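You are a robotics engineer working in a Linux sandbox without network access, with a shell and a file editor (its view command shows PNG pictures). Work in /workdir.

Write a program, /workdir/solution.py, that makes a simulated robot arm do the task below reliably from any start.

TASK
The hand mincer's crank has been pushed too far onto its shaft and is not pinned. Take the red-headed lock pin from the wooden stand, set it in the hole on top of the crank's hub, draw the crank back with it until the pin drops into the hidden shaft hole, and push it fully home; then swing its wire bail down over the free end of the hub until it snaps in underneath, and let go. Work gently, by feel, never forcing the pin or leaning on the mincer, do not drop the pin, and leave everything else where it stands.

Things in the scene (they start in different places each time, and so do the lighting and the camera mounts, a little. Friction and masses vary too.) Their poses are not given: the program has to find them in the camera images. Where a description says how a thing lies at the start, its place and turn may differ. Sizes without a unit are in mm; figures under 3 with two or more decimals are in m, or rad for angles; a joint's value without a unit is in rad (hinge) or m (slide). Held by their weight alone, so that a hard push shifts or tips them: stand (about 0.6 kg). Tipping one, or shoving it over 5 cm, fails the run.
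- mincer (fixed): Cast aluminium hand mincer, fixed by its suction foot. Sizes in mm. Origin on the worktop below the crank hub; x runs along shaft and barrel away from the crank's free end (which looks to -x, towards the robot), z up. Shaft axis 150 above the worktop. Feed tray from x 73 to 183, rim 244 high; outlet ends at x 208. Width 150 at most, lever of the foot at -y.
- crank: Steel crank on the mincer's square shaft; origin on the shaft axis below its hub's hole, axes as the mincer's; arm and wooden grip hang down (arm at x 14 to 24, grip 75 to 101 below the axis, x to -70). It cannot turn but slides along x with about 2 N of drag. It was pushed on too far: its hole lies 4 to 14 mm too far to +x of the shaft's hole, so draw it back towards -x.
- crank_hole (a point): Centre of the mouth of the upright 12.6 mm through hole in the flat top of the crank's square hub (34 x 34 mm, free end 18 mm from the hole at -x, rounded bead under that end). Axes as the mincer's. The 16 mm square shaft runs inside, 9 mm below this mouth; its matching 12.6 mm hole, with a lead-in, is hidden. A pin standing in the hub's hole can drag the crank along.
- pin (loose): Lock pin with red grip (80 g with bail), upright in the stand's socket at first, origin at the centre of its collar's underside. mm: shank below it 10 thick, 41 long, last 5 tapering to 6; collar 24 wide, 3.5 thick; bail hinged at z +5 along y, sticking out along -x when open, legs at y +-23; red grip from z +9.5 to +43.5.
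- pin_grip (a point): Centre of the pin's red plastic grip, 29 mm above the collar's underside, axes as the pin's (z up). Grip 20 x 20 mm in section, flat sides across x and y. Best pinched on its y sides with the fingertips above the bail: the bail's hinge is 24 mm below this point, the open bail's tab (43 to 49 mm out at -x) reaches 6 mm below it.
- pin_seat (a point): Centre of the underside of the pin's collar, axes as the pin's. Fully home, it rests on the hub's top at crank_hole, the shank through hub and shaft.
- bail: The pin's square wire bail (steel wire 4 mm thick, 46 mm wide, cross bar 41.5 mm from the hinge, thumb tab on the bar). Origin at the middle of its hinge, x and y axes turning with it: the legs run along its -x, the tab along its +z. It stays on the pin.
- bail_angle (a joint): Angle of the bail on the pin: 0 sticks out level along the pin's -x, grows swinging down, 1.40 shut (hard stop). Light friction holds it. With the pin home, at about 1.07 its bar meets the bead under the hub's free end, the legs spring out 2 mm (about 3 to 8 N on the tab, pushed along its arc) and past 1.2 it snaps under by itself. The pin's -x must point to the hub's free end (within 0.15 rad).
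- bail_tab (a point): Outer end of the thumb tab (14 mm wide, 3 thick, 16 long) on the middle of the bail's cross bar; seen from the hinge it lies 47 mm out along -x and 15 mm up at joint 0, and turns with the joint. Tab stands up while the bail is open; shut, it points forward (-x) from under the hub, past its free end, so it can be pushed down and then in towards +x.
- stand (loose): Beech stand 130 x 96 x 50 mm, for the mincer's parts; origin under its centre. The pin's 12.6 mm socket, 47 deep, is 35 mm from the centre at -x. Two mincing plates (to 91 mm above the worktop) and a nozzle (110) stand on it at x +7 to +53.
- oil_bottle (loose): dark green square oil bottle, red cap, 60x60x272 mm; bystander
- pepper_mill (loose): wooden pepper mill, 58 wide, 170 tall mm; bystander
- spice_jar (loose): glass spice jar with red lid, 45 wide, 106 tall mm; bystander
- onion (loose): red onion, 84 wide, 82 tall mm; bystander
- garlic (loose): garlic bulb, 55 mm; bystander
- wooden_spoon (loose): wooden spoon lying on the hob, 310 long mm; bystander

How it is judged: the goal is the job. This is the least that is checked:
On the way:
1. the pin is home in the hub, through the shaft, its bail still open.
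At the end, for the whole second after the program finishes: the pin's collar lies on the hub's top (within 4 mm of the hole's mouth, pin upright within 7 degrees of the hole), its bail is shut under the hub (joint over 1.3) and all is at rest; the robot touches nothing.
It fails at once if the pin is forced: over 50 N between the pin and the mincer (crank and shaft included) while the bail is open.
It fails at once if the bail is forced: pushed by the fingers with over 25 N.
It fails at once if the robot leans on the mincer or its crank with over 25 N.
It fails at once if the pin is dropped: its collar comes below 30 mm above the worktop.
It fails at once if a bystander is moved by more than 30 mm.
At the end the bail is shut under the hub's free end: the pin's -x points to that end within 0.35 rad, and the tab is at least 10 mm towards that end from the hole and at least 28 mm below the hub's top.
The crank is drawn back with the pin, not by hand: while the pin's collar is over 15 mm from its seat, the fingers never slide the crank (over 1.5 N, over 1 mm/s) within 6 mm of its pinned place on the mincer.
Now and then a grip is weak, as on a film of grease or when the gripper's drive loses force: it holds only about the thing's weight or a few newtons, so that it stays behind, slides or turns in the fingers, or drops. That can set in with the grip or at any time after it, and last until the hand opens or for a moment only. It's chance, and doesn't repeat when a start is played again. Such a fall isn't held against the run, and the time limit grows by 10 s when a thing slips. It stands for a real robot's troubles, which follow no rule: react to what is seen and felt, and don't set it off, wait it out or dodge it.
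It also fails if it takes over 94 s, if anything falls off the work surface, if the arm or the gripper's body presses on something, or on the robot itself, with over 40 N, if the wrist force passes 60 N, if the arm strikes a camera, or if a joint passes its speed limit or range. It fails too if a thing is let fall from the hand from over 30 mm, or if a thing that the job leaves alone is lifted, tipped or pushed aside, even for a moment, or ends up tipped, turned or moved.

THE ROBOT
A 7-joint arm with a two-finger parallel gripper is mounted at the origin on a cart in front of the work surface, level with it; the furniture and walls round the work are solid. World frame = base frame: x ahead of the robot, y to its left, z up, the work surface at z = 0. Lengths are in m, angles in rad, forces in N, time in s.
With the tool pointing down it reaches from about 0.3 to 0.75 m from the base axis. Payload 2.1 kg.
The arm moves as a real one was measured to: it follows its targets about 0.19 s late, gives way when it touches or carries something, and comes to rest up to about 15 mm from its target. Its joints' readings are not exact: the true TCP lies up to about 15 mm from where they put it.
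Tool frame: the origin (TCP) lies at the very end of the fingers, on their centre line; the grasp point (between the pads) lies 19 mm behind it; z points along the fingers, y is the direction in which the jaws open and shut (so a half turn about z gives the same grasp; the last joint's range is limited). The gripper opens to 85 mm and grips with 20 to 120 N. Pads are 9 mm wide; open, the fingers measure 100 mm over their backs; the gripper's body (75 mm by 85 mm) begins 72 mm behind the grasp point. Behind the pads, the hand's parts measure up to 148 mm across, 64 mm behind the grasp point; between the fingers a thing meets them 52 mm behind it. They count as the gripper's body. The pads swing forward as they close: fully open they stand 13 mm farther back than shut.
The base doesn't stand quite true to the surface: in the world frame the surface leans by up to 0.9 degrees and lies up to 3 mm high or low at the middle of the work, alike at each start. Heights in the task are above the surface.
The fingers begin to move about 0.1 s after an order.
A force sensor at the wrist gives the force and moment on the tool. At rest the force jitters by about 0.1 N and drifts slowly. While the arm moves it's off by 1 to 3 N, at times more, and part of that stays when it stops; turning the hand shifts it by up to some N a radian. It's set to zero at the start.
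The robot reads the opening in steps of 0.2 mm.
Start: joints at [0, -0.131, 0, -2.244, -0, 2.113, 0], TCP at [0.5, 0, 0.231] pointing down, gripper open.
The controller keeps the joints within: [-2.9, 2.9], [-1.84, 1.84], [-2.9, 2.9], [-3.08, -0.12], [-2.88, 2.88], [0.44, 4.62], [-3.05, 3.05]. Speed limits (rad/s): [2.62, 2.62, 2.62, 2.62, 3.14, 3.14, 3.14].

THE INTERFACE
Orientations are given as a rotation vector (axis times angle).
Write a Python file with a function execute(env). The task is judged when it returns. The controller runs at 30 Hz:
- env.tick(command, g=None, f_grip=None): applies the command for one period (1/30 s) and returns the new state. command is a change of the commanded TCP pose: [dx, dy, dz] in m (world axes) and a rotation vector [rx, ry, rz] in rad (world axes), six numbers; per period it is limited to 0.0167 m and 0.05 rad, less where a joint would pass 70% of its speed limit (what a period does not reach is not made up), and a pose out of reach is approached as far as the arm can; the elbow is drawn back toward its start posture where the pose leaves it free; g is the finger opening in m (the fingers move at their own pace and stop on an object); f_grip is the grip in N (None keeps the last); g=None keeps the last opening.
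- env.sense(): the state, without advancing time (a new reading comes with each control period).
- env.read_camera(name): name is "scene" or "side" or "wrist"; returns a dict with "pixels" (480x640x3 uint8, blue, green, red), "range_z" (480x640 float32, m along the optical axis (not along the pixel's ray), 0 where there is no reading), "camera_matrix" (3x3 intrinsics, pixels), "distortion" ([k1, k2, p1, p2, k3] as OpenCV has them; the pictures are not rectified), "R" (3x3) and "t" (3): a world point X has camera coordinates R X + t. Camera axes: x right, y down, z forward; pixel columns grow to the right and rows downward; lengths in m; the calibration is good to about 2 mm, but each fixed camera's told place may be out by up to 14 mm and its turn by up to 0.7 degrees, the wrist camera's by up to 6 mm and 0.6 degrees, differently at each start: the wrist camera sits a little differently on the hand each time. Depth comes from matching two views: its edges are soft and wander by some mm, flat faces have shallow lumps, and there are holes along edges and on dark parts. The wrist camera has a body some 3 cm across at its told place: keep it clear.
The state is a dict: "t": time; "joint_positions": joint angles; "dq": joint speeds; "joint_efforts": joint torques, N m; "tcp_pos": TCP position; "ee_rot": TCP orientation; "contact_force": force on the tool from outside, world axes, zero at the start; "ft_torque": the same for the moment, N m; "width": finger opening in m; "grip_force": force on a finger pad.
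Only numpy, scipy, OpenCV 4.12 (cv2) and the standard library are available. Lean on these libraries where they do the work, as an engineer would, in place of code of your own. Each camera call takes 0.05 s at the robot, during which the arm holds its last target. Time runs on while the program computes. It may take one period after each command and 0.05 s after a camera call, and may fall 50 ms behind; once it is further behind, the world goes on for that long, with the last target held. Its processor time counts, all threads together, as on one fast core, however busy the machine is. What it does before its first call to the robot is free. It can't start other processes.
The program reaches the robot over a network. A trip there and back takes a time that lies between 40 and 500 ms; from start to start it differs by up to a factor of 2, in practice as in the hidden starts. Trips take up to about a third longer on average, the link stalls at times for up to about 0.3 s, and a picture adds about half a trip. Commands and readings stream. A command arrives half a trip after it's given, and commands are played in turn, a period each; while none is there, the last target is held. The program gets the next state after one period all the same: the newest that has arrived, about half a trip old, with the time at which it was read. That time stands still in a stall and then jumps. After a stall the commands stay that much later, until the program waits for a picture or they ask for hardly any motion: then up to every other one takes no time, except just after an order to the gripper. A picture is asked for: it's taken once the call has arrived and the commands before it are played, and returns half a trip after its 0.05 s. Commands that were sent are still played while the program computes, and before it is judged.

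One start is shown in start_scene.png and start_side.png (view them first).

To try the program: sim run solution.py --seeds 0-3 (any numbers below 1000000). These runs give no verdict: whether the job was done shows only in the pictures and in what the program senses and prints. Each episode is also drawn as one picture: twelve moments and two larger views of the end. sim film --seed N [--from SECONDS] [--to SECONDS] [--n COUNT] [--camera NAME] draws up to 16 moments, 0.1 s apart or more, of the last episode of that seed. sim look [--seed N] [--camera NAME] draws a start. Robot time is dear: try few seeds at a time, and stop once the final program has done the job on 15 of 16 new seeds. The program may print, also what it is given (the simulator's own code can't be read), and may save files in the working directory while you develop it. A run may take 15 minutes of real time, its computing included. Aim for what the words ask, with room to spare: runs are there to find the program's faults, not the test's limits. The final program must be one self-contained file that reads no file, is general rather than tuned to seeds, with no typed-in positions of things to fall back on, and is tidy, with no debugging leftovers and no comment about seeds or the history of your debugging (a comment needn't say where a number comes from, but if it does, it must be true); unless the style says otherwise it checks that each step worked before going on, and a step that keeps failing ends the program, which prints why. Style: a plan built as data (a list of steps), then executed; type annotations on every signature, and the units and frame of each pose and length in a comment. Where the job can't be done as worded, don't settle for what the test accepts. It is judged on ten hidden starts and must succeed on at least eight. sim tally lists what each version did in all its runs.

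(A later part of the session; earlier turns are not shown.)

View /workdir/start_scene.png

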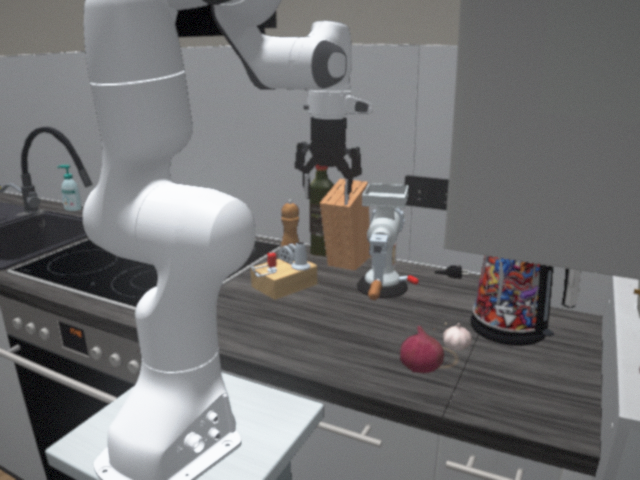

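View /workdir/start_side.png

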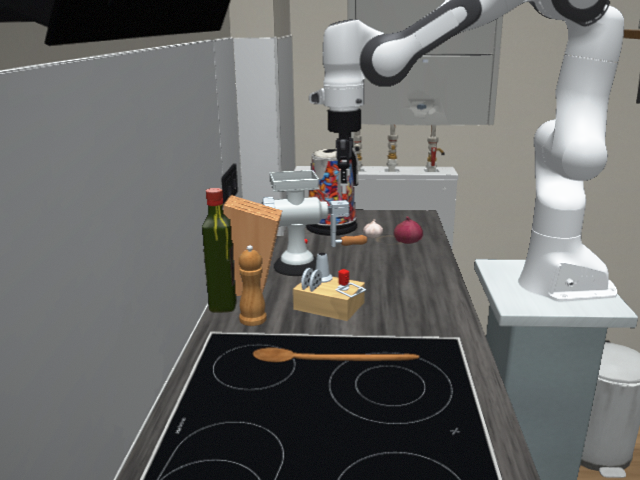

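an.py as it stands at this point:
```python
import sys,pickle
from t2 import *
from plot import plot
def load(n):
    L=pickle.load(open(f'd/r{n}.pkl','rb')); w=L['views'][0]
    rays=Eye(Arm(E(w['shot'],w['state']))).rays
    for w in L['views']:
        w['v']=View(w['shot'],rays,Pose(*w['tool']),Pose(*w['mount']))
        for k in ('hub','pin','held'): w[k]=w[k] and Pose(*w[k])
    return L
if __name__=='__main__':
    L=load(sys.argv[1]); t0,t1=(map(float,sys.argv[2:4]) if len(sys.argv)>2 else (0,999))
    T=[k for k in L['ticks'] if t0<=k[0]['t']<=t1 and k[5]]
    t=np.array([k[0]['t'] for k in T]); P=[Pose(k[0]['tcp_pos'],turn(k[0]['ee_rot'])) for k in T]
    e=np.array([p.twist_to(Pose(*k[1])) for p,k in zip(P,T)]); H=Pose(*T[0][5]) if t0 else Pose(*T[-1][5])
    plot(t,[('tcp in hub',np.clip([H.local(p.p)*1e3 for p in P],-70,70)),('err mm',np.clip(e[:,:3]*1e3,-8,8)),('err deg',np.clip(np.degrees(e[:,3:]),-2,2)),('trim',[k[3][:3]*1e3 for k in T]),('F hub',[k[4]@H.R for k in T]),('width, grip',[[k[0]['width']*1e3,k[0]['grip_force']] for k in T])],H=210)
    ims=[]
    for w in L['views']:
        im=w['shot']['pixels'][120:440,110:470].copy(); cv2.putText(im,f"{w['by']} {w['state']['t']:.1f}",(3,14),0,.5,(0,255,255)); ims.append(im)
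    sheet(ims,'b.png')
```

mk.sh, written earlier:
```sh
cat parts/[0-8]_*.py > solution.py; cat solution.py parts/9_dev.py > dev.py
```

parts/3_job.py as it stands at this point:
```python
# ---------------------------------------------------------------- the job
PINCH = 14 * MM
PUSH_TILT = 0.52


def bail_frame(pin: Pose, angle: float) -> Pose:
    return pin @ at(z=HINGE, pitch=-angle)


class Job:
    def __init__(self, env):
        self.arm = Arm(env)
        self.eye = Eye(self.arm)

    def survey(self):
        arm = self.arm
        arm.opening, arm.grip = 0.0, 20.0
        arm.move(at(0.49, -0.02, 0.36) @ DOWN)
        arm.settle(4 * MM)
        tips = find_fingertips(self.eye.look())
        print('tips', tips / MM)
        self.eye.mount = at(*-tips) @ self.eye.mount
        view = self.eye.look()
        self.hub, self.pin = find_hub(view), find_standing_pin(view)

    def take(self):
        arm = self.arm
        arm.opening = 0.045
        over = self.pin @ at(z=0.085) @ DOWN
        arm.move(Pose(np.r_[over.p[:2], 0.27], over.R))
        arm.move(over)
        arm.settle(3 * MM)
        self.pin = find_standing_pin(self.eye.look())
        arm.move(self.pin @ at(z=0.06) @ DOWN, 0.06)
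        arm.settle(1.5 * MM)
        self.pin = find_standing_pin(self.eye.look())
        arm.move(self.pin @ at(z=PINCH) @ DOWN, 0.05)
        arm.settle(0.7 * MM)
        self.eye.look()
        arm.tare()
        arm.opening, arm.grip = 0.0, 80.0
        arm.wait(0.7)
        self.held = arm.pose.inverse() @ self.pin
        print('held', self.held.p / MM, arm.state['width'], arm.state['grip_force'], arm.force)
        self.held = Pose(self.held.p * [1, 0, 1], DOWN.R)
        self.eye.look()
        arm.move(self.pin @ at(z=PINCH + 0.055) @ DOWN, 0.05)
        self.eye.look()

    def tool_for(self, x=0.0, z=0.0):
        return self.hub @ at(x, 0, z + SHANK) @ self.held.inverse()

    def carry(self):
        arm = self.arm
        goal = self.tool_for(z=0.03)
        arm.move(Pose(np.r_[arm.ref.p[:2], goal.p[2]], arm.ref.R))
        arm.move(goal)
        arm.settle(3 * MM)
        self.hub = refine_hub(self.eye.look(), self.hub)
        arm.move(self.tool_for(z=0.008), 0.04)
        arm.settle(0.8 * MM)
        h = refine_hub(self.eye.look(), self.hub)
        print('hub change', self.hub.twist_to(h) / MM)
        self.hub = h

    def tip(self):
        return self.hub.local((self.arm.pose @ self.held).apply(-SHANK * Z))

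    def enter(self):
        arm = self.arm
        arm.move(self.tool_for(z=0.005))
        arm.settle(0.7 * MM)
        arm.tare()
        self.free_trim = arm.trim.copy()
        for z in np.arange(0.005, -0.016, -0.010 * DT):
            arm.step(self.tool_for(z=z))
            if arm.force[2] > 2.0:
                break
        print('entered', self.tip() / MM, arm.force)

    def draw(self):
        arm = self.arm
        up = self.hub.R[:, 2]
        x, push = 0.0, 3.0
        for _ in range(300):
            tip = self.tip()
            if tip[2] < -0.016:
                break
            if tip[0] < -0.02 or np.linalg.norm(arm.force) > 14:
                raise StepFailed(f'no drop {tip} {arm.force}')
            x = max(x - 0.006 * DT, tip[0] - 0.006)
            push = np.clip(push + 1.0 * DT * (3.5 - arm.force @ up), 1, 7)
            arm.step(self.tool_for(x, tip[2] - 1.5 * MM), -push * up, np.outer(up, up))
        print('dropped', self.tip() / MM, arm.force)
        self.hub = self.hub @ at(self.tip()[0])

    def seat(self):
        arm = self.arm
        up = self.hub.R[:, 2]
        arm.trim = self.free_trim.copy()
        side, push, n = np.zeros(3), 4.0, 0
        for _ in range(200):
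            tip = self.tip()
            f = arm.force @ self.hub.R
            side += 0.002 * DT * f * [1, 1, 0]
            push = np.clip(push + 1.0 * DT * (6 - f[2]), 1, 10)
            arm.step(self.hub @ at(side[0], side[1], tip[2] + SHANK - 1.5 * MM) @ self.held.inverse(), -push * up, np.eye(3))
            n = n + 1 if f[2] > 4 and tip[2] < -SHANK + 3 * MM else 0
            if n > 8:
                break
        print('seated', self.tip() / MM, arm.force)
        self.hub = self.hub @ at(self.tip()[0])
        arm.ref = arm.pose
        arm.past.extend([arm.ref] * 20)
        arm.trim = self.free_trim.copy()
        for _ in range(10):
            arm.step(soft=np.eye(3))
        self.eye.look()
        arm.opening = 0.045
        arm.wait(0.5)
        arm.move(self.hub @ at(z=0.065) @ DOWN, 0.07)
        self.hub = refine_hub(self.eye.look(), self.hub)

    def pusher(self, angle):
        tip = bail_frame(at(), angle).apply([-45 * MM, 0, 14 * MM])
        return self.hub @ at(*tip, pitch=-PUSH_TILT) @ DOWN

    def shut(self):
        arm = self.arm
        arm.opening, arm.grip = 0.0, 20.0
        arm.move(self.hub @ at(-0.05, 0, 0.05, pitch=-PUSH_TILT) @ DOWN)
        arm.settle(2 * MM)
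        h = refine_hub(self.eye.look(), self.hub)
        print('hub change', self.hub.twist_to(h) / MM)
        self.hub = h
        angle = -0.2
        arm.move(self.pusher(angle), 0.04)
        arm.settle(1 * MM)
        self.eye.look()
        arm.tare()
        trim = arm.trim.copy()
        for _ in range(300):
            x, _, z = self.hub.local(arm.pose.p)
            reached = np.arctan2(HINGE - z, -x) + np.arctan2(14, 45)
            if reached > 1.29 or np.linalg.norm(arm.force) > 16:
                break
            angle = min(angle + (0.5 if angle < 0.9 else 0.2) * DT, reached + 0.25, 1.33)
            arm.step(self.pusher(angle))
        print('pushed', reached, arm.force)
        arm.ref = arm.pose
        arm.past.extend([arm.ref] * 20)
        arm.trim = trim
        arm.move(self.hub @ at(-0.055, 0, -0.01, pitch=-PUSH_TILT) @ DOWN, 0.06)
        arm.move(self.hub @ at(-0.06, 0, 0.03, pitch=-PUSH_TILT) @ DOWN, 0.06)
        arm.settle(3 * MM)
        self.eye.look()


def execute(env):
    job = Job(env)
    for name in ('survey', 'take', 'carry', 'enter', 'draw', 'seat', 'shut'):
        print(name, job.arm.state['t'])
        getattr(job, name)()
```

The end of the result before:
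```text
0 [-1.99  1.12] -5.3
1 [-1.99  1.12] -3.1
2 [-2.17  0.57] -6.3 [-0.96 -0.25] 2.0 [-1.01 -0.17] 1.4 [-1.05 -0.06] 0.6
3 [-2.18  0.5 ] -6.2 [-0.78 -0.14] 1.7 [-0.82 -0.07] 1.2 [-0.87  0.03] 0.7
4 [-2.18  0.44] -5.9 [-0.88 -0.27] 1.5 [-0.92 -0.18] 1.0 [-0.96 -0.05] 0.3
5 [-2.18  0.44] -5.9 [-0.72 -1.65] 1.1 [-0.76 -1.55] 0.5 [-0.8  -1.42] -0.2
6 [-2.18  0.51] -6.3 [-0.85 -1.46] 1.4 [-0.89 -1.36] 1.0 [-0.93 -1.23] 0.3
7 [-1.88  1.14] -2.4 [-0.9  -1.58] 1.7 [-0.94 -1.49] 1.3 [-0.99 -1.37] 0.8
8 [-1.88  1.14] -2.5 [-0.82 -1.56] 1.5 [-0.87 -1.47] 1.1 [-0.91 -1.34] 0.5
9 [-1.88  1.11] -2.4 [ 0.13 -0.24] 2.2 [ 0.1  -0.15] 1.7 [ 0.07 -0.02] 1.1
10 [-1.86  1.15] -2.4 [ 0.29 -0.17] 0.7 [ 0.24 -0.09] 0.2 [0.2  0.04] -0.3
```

```bash
cd /workdir; sed -i 's|^GRIP_HALF, GRIP_ROUND = .*|GRIP_HALF, GRIP_ROUND = 10 * MM, 7 * MM  # half its thickness; radius of its edges as depth shows them|' parts/2_eye.py
cat > parts/3_job.py <<'E'
# ---------------------------------------------------------------- the job
PINCH = 13 * MM
PUSH_TILT = 0.2


class Job:
    def __init__(self, env):
        self.arm = Arm(env)
        self.eye = Eye(self.arm)

    def survey(self):
        arm = self.arm
        arm.opening, arm.grip = 0.0, 20.0
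        arm.move(at(0.49, -0.02, 0.36) @ DOWN)
        arm.settle(4 * MM)
        tips = find_fingertips(self.eye.look())
        self.eye.mount = at(*-tips) @ self.eye.mount
        view = self.eye.look()
        self.hub, self.pin = find_hub(view), find_standing_pin(view)
        print('tips', tips / MM, 'hub', self.hub.p, round(self.hub.yaw, 2), 'pin', self.pin.p, round(self.pin.yaw, 2))

    def check(self, view):
        pin = fit_grip(view, view.tool @ self.held)
        if pin is None:
            raise StepFailed('lost')
        held = view.tool.inverse() @ pin
        d = self.held.twist_to(held)
        shift = held.apply(GRIP_MIDDLE * Z) - self.held.apply(GRIP_MIDDLE * Z)
        if np.linalg.norm(shift) > 0.7 * MM or abs(d[4]) > 0.025:
            print('SLIP?', self.arm.state['t'], shift / MM, np.degrees(d[4]).round(1), self.arm.state['grip_force'], self.arm.state['width'])
            self.held = held

    def take(self):
        arm = self.arm
        arm.opening = 0.045
        over = self.pin @ at(z=0.07) @ DOWN
        arm.move(Pose(np.r_[over.p[:2], 0.27], over.R))
        arm.move(over, 0.15)
        arm.settle(3 * MM)
        view = self.eye.look()
        pin = find_standing_pin(view)
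        self.pin = pin @ at(pin.local(fit_grip(view, pin).apply(GRIP_MIDDLE * Z))[0])
        arm.move(self.pin @ at(z=0.05) @ DOWN, 0.06)
        arm.move(self.pin @ at(z=PINCH) @ DOWN, 0.05)
        arm.settle(1 * MM)
        arm.tare()
        arm.opening, arm.grip = 0.0, 80.0
        arm.wait(0.6)
        view = self.eye.look()
        held = view.tool.inverse() @ self.pin
        held = DOWN @ at(held.p[0], 0, -held.p[2])
        self.held = view.tool.inverse() @ fit_grip(view, view.tool @ held)
        print('held', held.p / MM, self.held.p / MM, np.degrees(held.twist_to(self.held)[4]).round(1), arm.state['width'], arm.state['grip_force'], arm.force)
        arm.move(self.pin @ at(z=PINCH + 0.055) @ DOWN, 0.05)
        self.check(self.eye.look())

    def tool_for(self, x=0.0, z=0.0):
        return self.hub @ at(x, 0, z + SHANK) @ self.held.inverse()

    def carry(self):
        arm = self.arm
        goal = self.tool_for(z=0.025)
        arm.move(Pose(np.r_[arm.ref.p[:2], goal.p[2]], arm.ref.R), 0.15)
        arm.move(goal, 0.15)
        arm.settle(3 * MM)
        view = self.eye.look()
        self.hub = refine_hub(view, self.hub)
        self.check(view)
        arm.move(self.tool_for(z=0.007), 0.03)
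        arm.settle(1 * MM)
        view = self.eye.look()
        self.check(view)
        h = refine_hub(view, self.hub)
        print('hub change', self.hub.twist_to(h) / MM)
        self.hub = h

    def tip(self):
        return self.hub.local((self.arm.pose @ self.held).apply(-SHANK * Z))

    def enter(self):
        arm = self.arm
        arm.move(self.tool_for(z=0.005))
        arm.settle(0.8 * MM)
        arm.tare()
        self.free_trim = arm.trim.copy()
        for z in np.arange(0.005, -0.016, -0.010 * DT):
            arm.step(self.tool_for(z=z))
            if arm.force[2] > 2.0:
                break
        print('entered', self.tip() / MM, arm.force)

    def draw(self):
        arm = self.arm
        up = self.hub.R[:, 2]
        x, push = 0.0, 2.5
        for i in range(300):
            if i % 20 == 0:
                self.check(self.eye.look())
            tip = self.tip()
            if tip[2] < -0.016:
                break
            if tip[0] < -0.02 or np.linalg.norm(arm.force) > 14:
                raise StepFailed(f'no drop {tip} {arm.force}')
            x = max(x - 0.006 * DT, tip[0] - 0.006)
            push = np.clip(push + 1.0 * DT * (3.0 - arm.force @ up), 1, 6)
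            arm.step(self.tool_for(x, tip[2] - 1.5 * MM), -push * up, np.outer(up, up))
        print('dropped', self.tip() / MM, arm.force)
        self.hub = self.hub @ at(self.tip()[0])

    def seat(self):
        arm = self.arm
        up = self.hub.R[:, 2]
        arm.trim = self.free_trim.copy()
        side, push, n = np.zeros(3), 2.0, 0
        for _ in range(200):
            tip = self.tip()
            f = arm.force @ self.hub.R
            side += 0.002 * DT * f * [1, 1, 0]
            push = np.clip(push + 0.3 * DT * (6 - f[2]), 1, 10)
            arm.step(self.hub @ at(side[0], side[1], tip[2] + SHANK - 1.5 * MM) @ self.held.inverse(), -push * up, np.eye(3))
            n = n + 1 if f[2] > 3.5 and tip[2] < -SHANK + 3 * MM else 0
            if n > 8:
                break
        print('seated', self.tip() / MM, arm.force)
        self.hub = self.hub @ at(self.tip()[0])
        arm.relax(self.free_trim)
        self.check(self.eye.look())
        arm.opening = 0.045
        arm.wait(0.4)
        arm.move(self.hub @ at(z=0.06) @ DOWN, 0.07)

    def pusher(self, angle):
        tip = bail_frame(angle).apply([-45 * MM, 0, 14 * MM])
        return self.hub @ at(*tip, pitch=-PUSH_TILT) @ DOWN

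    def shut(self):
        arm = self.arm
        arm.move(self.hub @ at(-0.035, 0, 0.06, pitch=-PUSH_TILT) @ DOWN)
        arm.settle(2 * MM)
        h = refine_hub(self.eye.look(), self.hub)
        print('hub change', self.hub.twist_to(h) / MM)
        self.hub = h
        arm.opening, arm.grip = 0.0, 20.0
        angle = -0.2
        arm.move(self.pusher(angle), 0.04)
        arm.settle(1.5 * MM)
        arm.tare()
        trim = arm.trim.copy()
        for _ in range(300):
            x, _, z = self.hub.local(arm.pose.p)
            reached = np.arctan2(HINGE - z, -x) + np.arctan2(14, 45)
            if reached > 1.31 or np.linalg.norm(arm.force) > 16:
                break
            angle = min(angle + (0.5 if angle < 0.9 else 0.2) * DT, reached + 0.25, 1.35)
            arm.step(self.pusher(angle))
        print('pushed', reached, arm.force)
        arm.relax(trim)
        arm.move(self.hub @ at(-0.05, 0, -0.01, pitch=-PUSH_TILT) @ DOWN, 0.06)
        arm.move(self.hub @ at(-0.05, 0, 0.05, pitch=-PUSH_TILT) @ DOWN, 0.08)
        arm.opening = 0.045
        arm.settle(3 * MM)
        self.eye.look()


def execute(env):
    job = Job(env)
    for name in ('survey', 'take', 'carry', 'enter', 'draw', 'seat', 'shut'):
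        try:
            getattr(job, name)()
        except StepFailed as e:
            print('FAILED', name, job.arm.state['t'], e)
            job.arm.move(at(0.49, -0.02, 0.36) @ DOWN)
            job.arm.wait(1)
            job.eye.look()
            return
E
sh mk.sh; sim run dev.py --seeds 0-3
```

```text
seed 0: ran (36.48 s, 1.6 s of it while the program computed)
  peaks (forces smoothed over 0.04 s; joint_speed as a share of its limit): {'wrist_N': 7.66, 'joint_speed': 0.33}
  printed:
    tips [ 3.13 -1.14 -2.5 ] hub [ 0.45 -0.08  0.17] -0.04 pin [0.47 0.14 0.05] 0.11
    held [-0.88  0.   13.71] [-1.58 -0.   13.67] 0.3 0.01729 79.26017589038565 [-0.01  0.43 -0.71]
    hub change [0.04 0.66 0.12 0.06 0.22 1.71]
    entered [ 0.61 -0.08 -9.16] [-0.61  0.25  2.16]
    dropped [ -6.18   0.55 -16.1 ] [2.74 0.69 1.87]
    seated [  1.66   0.49 -41.08] [-2.11  0.23  8.11]
    hub change [-0.98  1.72  1.26 -3.57  0.72 -2.47]
    pushed 1.3135227898064201 [-0.1   0.34  1.31]
    LOG d/r1540.pkl
seed 1: ran (36.65 s, 1.77 s of it while the program computed)
  peaks (forces smoothed over 0.04 s; joint_speed as a share of its limit): {'wrist_N': 7.59, 'joint_speed': 0.28}
  printed:
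    tips [ 2.3   4.68 -1.  ] hub [ 0.45 -0.14  0.17] 0.24 pin [0.48 0.09 0.05] -0.1
    held [-0.19  0.   13.34] [-1.1   0.   13.24] 0.8 0.01729 79.1710294895529 [ 0.32  0.44 -0.66]
    hub change [-0.26  0.54  0.07 -0.14  0.45  6.28]
    entered [-0.03 -0.18 -8.76] [-0.46 -0.05  2.18]
    dropped [ -9.37   0.4  -16.36] [2.67 0.93 0.86]
    seated [  2.04  -0.03 -40.76] [-1.81  0.48  7.93]
    hub change [ -1.95   0.7    0.73  -4.82   0.47 -11.12]
    pushed 1.318211791552556 [-0.56 -0.35  1.22]
    LOG d/r1541.pkl
seed 2: ran (38.26 s, 1.66 s of it while the program computed)
  peaks (forces smoothed over 0.04 s; joint_speed as a share of its limit): {'wrist_N': 4.94, 'joint_speed': 0.36}
  printed:
    tips [ 3.96 -0.49  0.75] hub [ 0.51 -0.19  0.17] -0.2 pin [0.51 0.05 0.06] 0.3
    held [ 0.32  0.   13.13] [-1.07  0.   13.46] -0.1 0.01729 79.23617839413055 [-0.15  0.12 -0.75]
    hub change [-0.06  0.45  0.02  0.08  0.03 -0.99]
    entered [-0.05  0.15 -8.94] [-0.47  0.2   2.44]
    SLIP? 20.8667 [ 0.13 -0.    0.05] 1.5 79.82225834847668 0.01729
    dropped [ -9.71   0.26 -18.37] [ 3.11 -0.64  0.75]
    seated [  1.52  -0.08 -40.98] [-1.33  0.62  4.8 ]
    hub change [-0.71  1.77  1.07 -1.56  0.59 -1.94]
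    pushed 1.3183770740679464 [-0.53  0.08  1.67]
    LOG d/r1543.pkl
seed 3: ran (35.35 s, 1.3 s of it while the program computed)
  peaks (forces smoothed over 0.04 s; joint_speed as a share of its limit): {'wrist_N': 6.23, 'joint_speed': 0.35}
  printed:
    tips [-0.04  0.59 -1.75] hub [ 0.52 -0.13  0.17] -0.02 pin [0.47 0.16 0.05] 0.35
    held [-0.86  0.   13.61] [-1.78  0.   13.46] 0.2 0.01729 79.79782459571652 [-0.14  0.26 -0.84]
    hub change [-0.14  0.58  0.05  0.2   0.01 -1.97]
    entered [ 0.22 -0.18 -8.68] [-0.3   0.16  2.5 ]
    dropped [-10.39   0.47 -16.58] [2.37 0.41 0.47]
    seated [  2.29   0.41 -40.71] [-1.1   0.35  6.12]
    hub change [-1.12  1.69  1.08 -2.84  0.6  -2.25]
    pushed 1.3114001168554938 [-0.65  0.06  1.95]
    LOG d/r1545.pkl
seed 0 drawn, picture: /workdir/pics/film_11_0.png
seed 1 drawn, picture: /workdir/pics/film_11_1.png
seed 2 drawn, picture: /workdir/pics/film_11_2.png
seed 3 drawn, picture: /workdir/pics/film_11_3.png
4 run
```

```bash
cd /workdir; python3 an.py 1541; cat > t5.py <<'E'
from an import *
ims=[]
for n in sys.argv[1:]:
    L=load(n); w=L['views'][-1]; v=w['v']; H=refine_hub(v,w['hub']); 
    pts=np.vstack([bail_frame(a).apply(np.vstack([BP-HINGE*Z,grid([-.047],np.linspace(-.007,.007,5)).reshape(-1,3)+.015*Z])) for a in (1.4,)])
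    ims.append(crop(v,H,pts,55,4))
    T=H.local(v.points[v.valid])*1e3; T=T[(abs(T[:,1])<5)&(T[:,2]>-45)&(T[:,2]<30)&(T[:,0]>-60)&(T[:,0]<0)]
    im=np.full((440,440,3),255,np.uint8)
    for x,y,z in T: cv2.circle(im,(int(330+x*5),int(160-z*5)),1,(0,0,200),-1)
    for a in (1.07,1.4):
        q=bail_frame(a).apply([[-.0415,0,0],[-.047,0,.015]])*1e3; cv2.polylines(im,[np.int32(np.c_[330+q[:,0]*5,160-q[:,2]*5])],0,(0,150,0))
    ims.append(im)
sheet(ims,'c.png',n=4)
E
python3 t5.py 1540 1541 1543 1545
```

View /workdir/a.png

View /workdir/c.png

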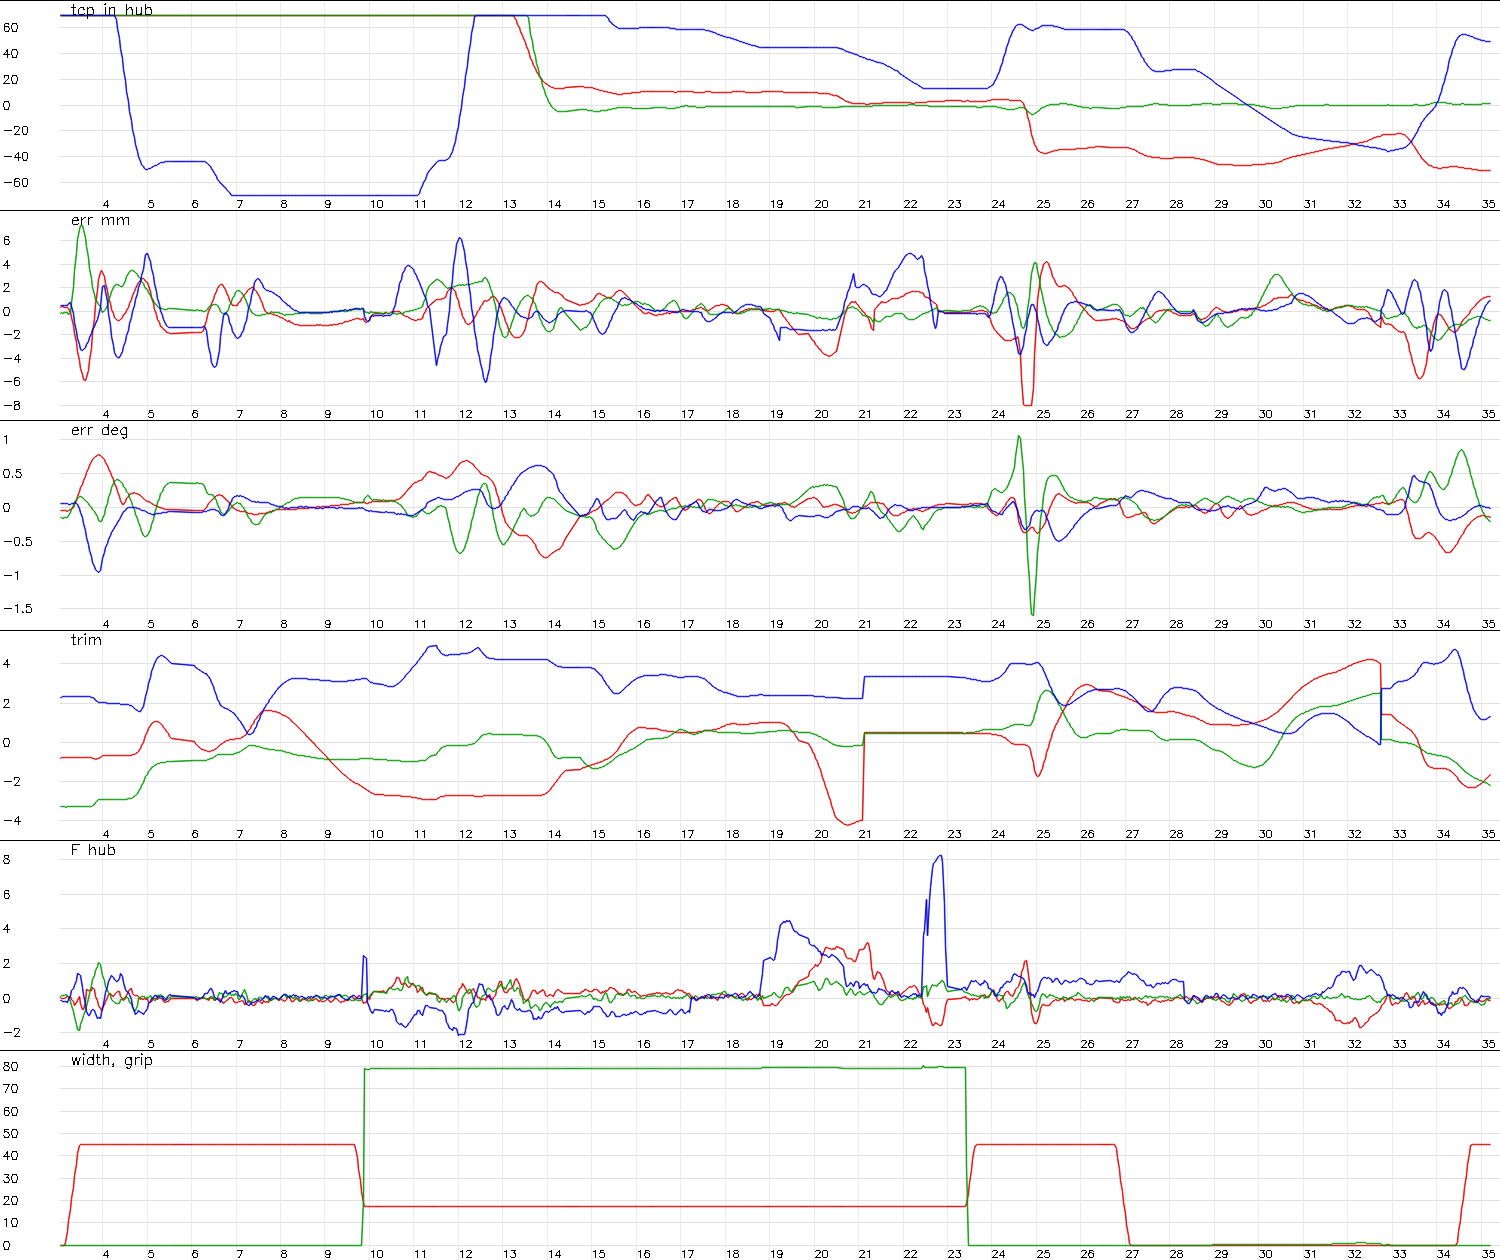

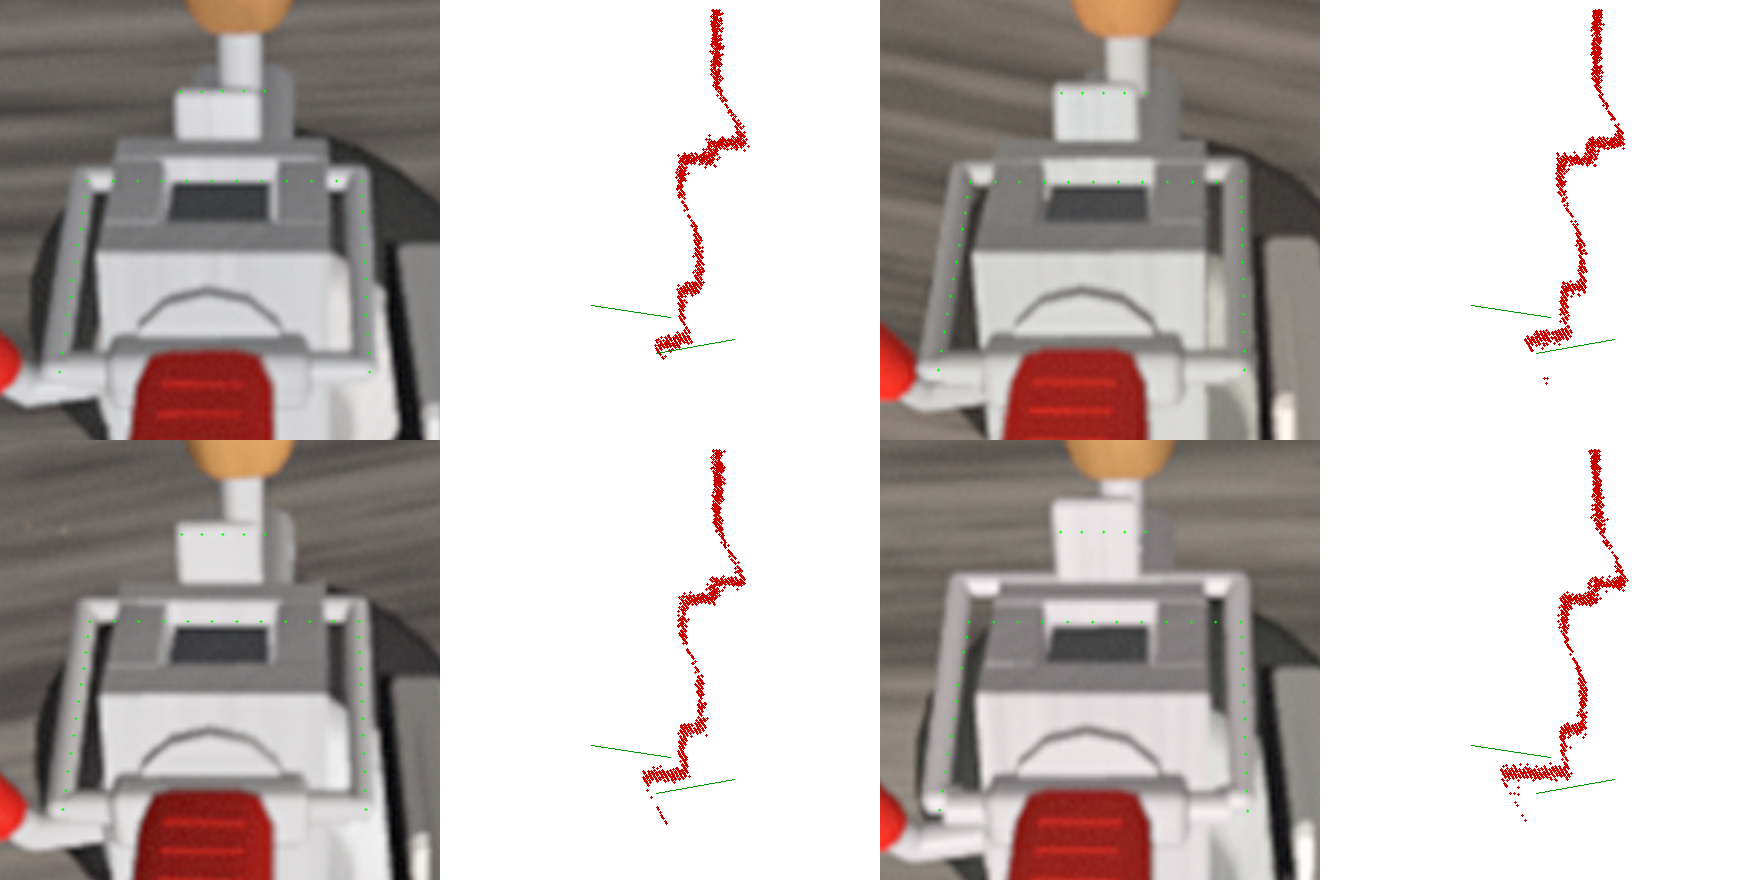

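```bash
cd /workdir; python3 - <<'E'
p='parts/3_job.py'; s=open(p).read()
a=s.index("        for _ in range(300):\n            x, _, z"); b=s.index("        arm.relax(trim)")
s=s[:a]+'''        corners = np.array([bail_frame(a).apply([-45 * MM, 0, 14 * MM]) for a in np.linspace(-0.2, 1.25, 30)] + [[-0.0255, 0, -0.038], [-0.0255, 0, -0.044], [-0.0235, 0, -0.044]])
        lengths = np.r_[0, np.cumsum(np.linalg.norm(np.diff(corners, axis=0), axis=1))]
        s = 0.0
        for _ in range(400):
            tip = self.hub.local(arm.pose.p)
            goal = np.array([np.interp(s, lengths, c) for c in corners.T])
            if np.linalg.norm(arm.force) > (6 if tip[2] < -0.037 else 14):
                break
            if s >= lengths[-1] and np.linalg.norm(goal - tip) < 1.5 * MM:
                break
            if np.linalg.norm(goal - tip) < 0.009:
                s += (0.022 if tip[2] > -0.018 else 0.009) * DT
            arm.step(self.hub @ at(*goal, pitch=-PUSH_TILT) @ DOWN)
        print('pushed', tip / MM, arm.force)
'''+s[b:]
s=s.replace('''        arm.settle(3 * MM)
        self.eye.look()


def ex''','''        arm.settle(3 * MM)
        view = self.eye.look()
        p = refine_hub(view, self.hub).local(view.points[view.valid])
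        p = p[(np.abs(p - [-0.035, 0, -0.01]) < [0.025, 0.005, 0.034]).all(axis=1) & (p[:, 2] < -0.03)]
        print('tab', len(p), np.percentile(p[:, 0], 3) / MM)


def ex''')
open(p,'w').write(s)
E
sh mk.sh; sim run dev.py --seeds 3-10 | grep -v drawn
```

```text
seed 3: ran (37.69 s, 1.12 s of it while the program computed)
  peaks (forces smoothed over 0.04 s; joint_speed as a share of its limit): {'wrist_N': 7.02, 'joint_speed': 0.35}
  printed:
    tips [-0.11  0.57 -1.75] hub [ 0.52 -0.13  0.17] -0.03 pin [0.47 0.16 0.05] 0.35
    held [-0.94  0.   13.63] [-2.54 -0.   13.5 ] -1.1 0.01729 79.71192042234179 [ 0.11  0.46 -0.82]
    SLIP? 13.4 [ 0.14 -0.   -0.07] 2.0 79.83014849523897 0.01729
    hub change [-0.15  0.49 -0.    0.07  0.37 10.55]
    entered [ 0.22 -0.08 -8.73] [-0.11  0.11  2.38]
    SLIP? 18.225 [-0.04 -0.   -0.06] -1.6 79.94274943714117 0.01729
    dropped [-11.57   1.32 -17.66] [ 2.56 -0.14  0.76]
    seated [  1.76   1.79 -40.64] [-1.45  0.4   6.13]
    hub change [  0.45   1.82   1.1   -2.27   0.35 -13.08]
    pushed [-23.12  -0.09 -41.55] [-2.1  -0.04  5.64]
    tab 193 -22.70192082104711
    LOG d/r1668.pkl
seed 4: ran (38.44 s, 1.8 s of it while the program computed)
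  peaks (forces smoothed over 0.04 s; joint_speed as a share of its limit): {'wrist_N': 7.09, 'joint_speed': 0.35}
  printed:
    tips [-1.23  0.53  4.5 ] hub [ 0.51 -0.19  0.17] -0.05 pin [0.52 0.13 0.05] 0.51
    held [-0.5   0.   13.54] [-0.49  0.   13.4 ] 1.6 0.01729 78.91308792093696 [ 0.21  0.2  -0.72]
    hub change [ -0.08   0.58   0.07   0.37  -0.1  -10.1 ]
    entered [-0.3  -0.1  -5.01] [-0.53  0.24  2.45]
    dropped [ -8.23   0.12 -16.33] [2.47 0.85 0.89]
    seated [  1.43   0.19 -40.68] [-1.99  0.61  7.72]
    hub change [-1.11  1.84  1.09 -4.48  0.91 -0.79]
    pushed [-22.85  -0.31 -39.4 ] [-2.    0.58  5.81]
    tab 189 -22.266605970693558
    LOG d/r1669.pkl
seed 5: ran (40.92 s, 2.16 s of it while the program computed)
  peaks (forces smoothed over 0.04 s; joint_speed as a share of its limit): {'wrist_N': 6.47, 'joint_speed': 0.35}
  printed:
    tips [-4.24 -0.9   3.  ] hub [ 0.53 -0.13  0.17] 0.01 pin [0.52 0.14 0.05] 0.36
    held [ 0.2   0.   13.22] [-1.56  0.   13.09] -0.1 0.01729 79.21006543705516 [ 0.17  0.2  -1.27]
    hub change [ 0.09  0.5  -0.   -0.14  0.03  2.33]
    entered [ 0.42 -0.13 -8.78] [-0.45  0.17  2.29]
    dropped [ -7.94   0.28 -16.33] [2.28 0.29 0.65]
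    seated [  1.04   0.31 -40.81] [-0.98  0.28  4.51]
    hub change [ 0.06  1.47  0.93 -1.81  0.68 -2.75]
    pushed [-23.27  -0.08 -41.66] [-1.76  0.46  5.74]
    tab 203 -22.562681539864027
    LOG d/r1670.pkl
seed 6: ran (39.71 s, 0.82 s of it while the program computed)
  peaks (forces smoothed over 0.04 s; joint_speed as a share of its limit): {'wrist_N': 7.11, 'joint_speed': 0.42}
  printed:
    tips [ 0.22 -1.2  -4.25] hub [ 0.51 -0.18  0.18] 0.18 pin [0.46 0.17 0.05] -0.68
    held [-0.54  0.   13.34] [-2.25  0.   13.62] -0.4 0.0171 79.96477871751267 [ 0.05 -0.27 -0.84]
    hub change [-0.15  0.57  0.07 -0.61  0.31  2.98]
    entered [ 0.47  0.18 -9.25] [-0.38  0.4   2.04]
    dropped [ -5.46   0.37 -16.17] [2.72 1.3  1.79]
    seated [  1.38   0.54 -41.21] [-1.67  0.62  7.26]
    hub change [-1.26  0.96  0.57 -3.79  0.67 -6.23]
    pushed [-21.89  -0.59 -41.41] [-0.26  0.89  5.96]
    tab 212 -22.688747623674605
    LOG d/r1672.pkl
seed 7: ran (41.35 s, 0.75 s of it while the program computed)
  peaks (forces smoothed over 0.04 s; joint_speed as a share of its limit): {'wrist_N': 6.78, 'joint_speed': 0.37}
  printed:
    tips [ 0.42  2.21 -1.25] hub [ 0.53 -0.15  0.17] -0.12 pin [0.49 0.12 0.05] -0.04
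    held [-0.06  0.   13.35] [-2.23  0.   13.31] -0.7 0.01729 79.22497662402748 [ 0.23  0.25 -1.12]
    hub change [-0.15  0.57  0.08  0.33 -0.11 -2.4 ]
    entered [ 0.48 -0.38 -8.92] [-0.51  0.43  2.47]
    dropped [-13.49   0.36 -16.3 ] [2.55 0.16 1.02]
    seated [  1.67   0.18 -40.9 ] [-1.6   0.8   7.25]
    hub change [ 0.97  2.08  1.32 -3.09  0.98 -3.56]
    pushed [-23.19   0.21 -41.26] [-1.61  0.25  5.81]
    tab 191 -22.17732777993957
    LOG d/r1701.pkl
seed 8: ran (36.15 s, 1.43 s of it while the program computed)
  peaks (forces smoothed over 0.04 s; joint_speed as a share of its limit): {'wrist_N': 7.02, 'joint_speed': 0.35}
  printed:
    tips [ 1.39  2.49 -1.  ] hub [ 0.48 -0.06  0.17] -0.05 pin [0.46 0.17 0.05] -0.23
    held [-0.85  0.   13.48] [-1.64  0.   13.48] 0.8 0.01729 79.31097821616731 [-0.09 -0.06 -0.35]
    hub change [-0.15  0.27  0.04  0.01  0.39 -0.29]
    entered [ 0.25 -0.1  -8.86] [-0.38  0.08  2.07]
    dropped [ -9.78  -0.14 -16.04] [ 2.16 -0.    0.56]
    seated [  2.15   0.1  -40.69] [-1.85  0.3   7.56]
    hub change [-1.69  1.97  1.42 -1.85  0.04 -7.65]
    pushed [-23.09  -0.37 -41.1 ] [-2.17  0.21  5.77]
    tab 211 -22.549252088538072
    LOG d/r1704.pkl
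seed 9: ran (40.61 s, 2.36 s of it while the program computed)
  peaks (forces smoothed over 0.04 s; joint_speed as a share of its limit): {'wrist_N': 7.45, 'joint_speed': 0.33}
  printed:
    tips [-0.55 -1.87 -1.75] hub [ 0.52 -0.11  0.17] 0.23 pin [0.49 0.15 0.05] 0.11
    held [-0.06  0.   13.42] [-0.84 -0.   13.57] 0.8 0.01729 79.35593288525581 [ 0.38  0.34 -0.7 ]
    hub change [  0.07   0.4    0.01   0.07   0.05 -10.41]
    entered [ 0.08 -0.21 -9.43] [-0.48  0.16  2.2 ]
    dropped [ -7.     0.08 -16.09] [2.46 0.99 0.36]
    seated [  2.14  -0.05 -41.3 ] [-1.77  0.43  7.89]
    hub change [-1.96  0.89  0.33 -3.64  0.22  0.28]
    pushed [-21.83  -0.57 -41.24] [-1.05  0.25  5.94]
    tab 199 -22.472051762314702
    LOG d/r1718.pkl
seed 10: ran (38.66 s, 1.11 s of it while the program computed)
  peaks (forces smoothed over 0.04 s; joint_speed as a share of its limit): {'wrist_N': 7.41, 'joint_speed': 0.34}
  printed:
    tips [3.2  4.44 2.5 ] hub [ 0.47 -0.18  0.17] -0.18 pin [0.47 0.13 0.05] -0.08
    held [-0.24  0.   13.42] [-1.06 -0.   13.12] 0.7 0.01729 78.77404090518212 [ 0.34  0.62 -1.09]
    hub change [-0.02  0.72  0.05  0.02  0.4   5.16]
    entered [ 0.47 -0.23 -8.66] [-0.51  0.22  2.18]
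    dropped [ -9.67   0.48 -16.48] [ 2.95 -0.06  0.72]
    seated [  2.15   0.3  -40.66] [-1.77  0.59  6.66]
    hub change [-1.02  1.91  1.21 -3.23  1.2  -4.07]
    pushed [-22.91  -0.14 -39.42] [-1.41  0.61  5.83]
    tab 191 -22.942604001131045
    LOG d/r1721.pkl
8 run
```

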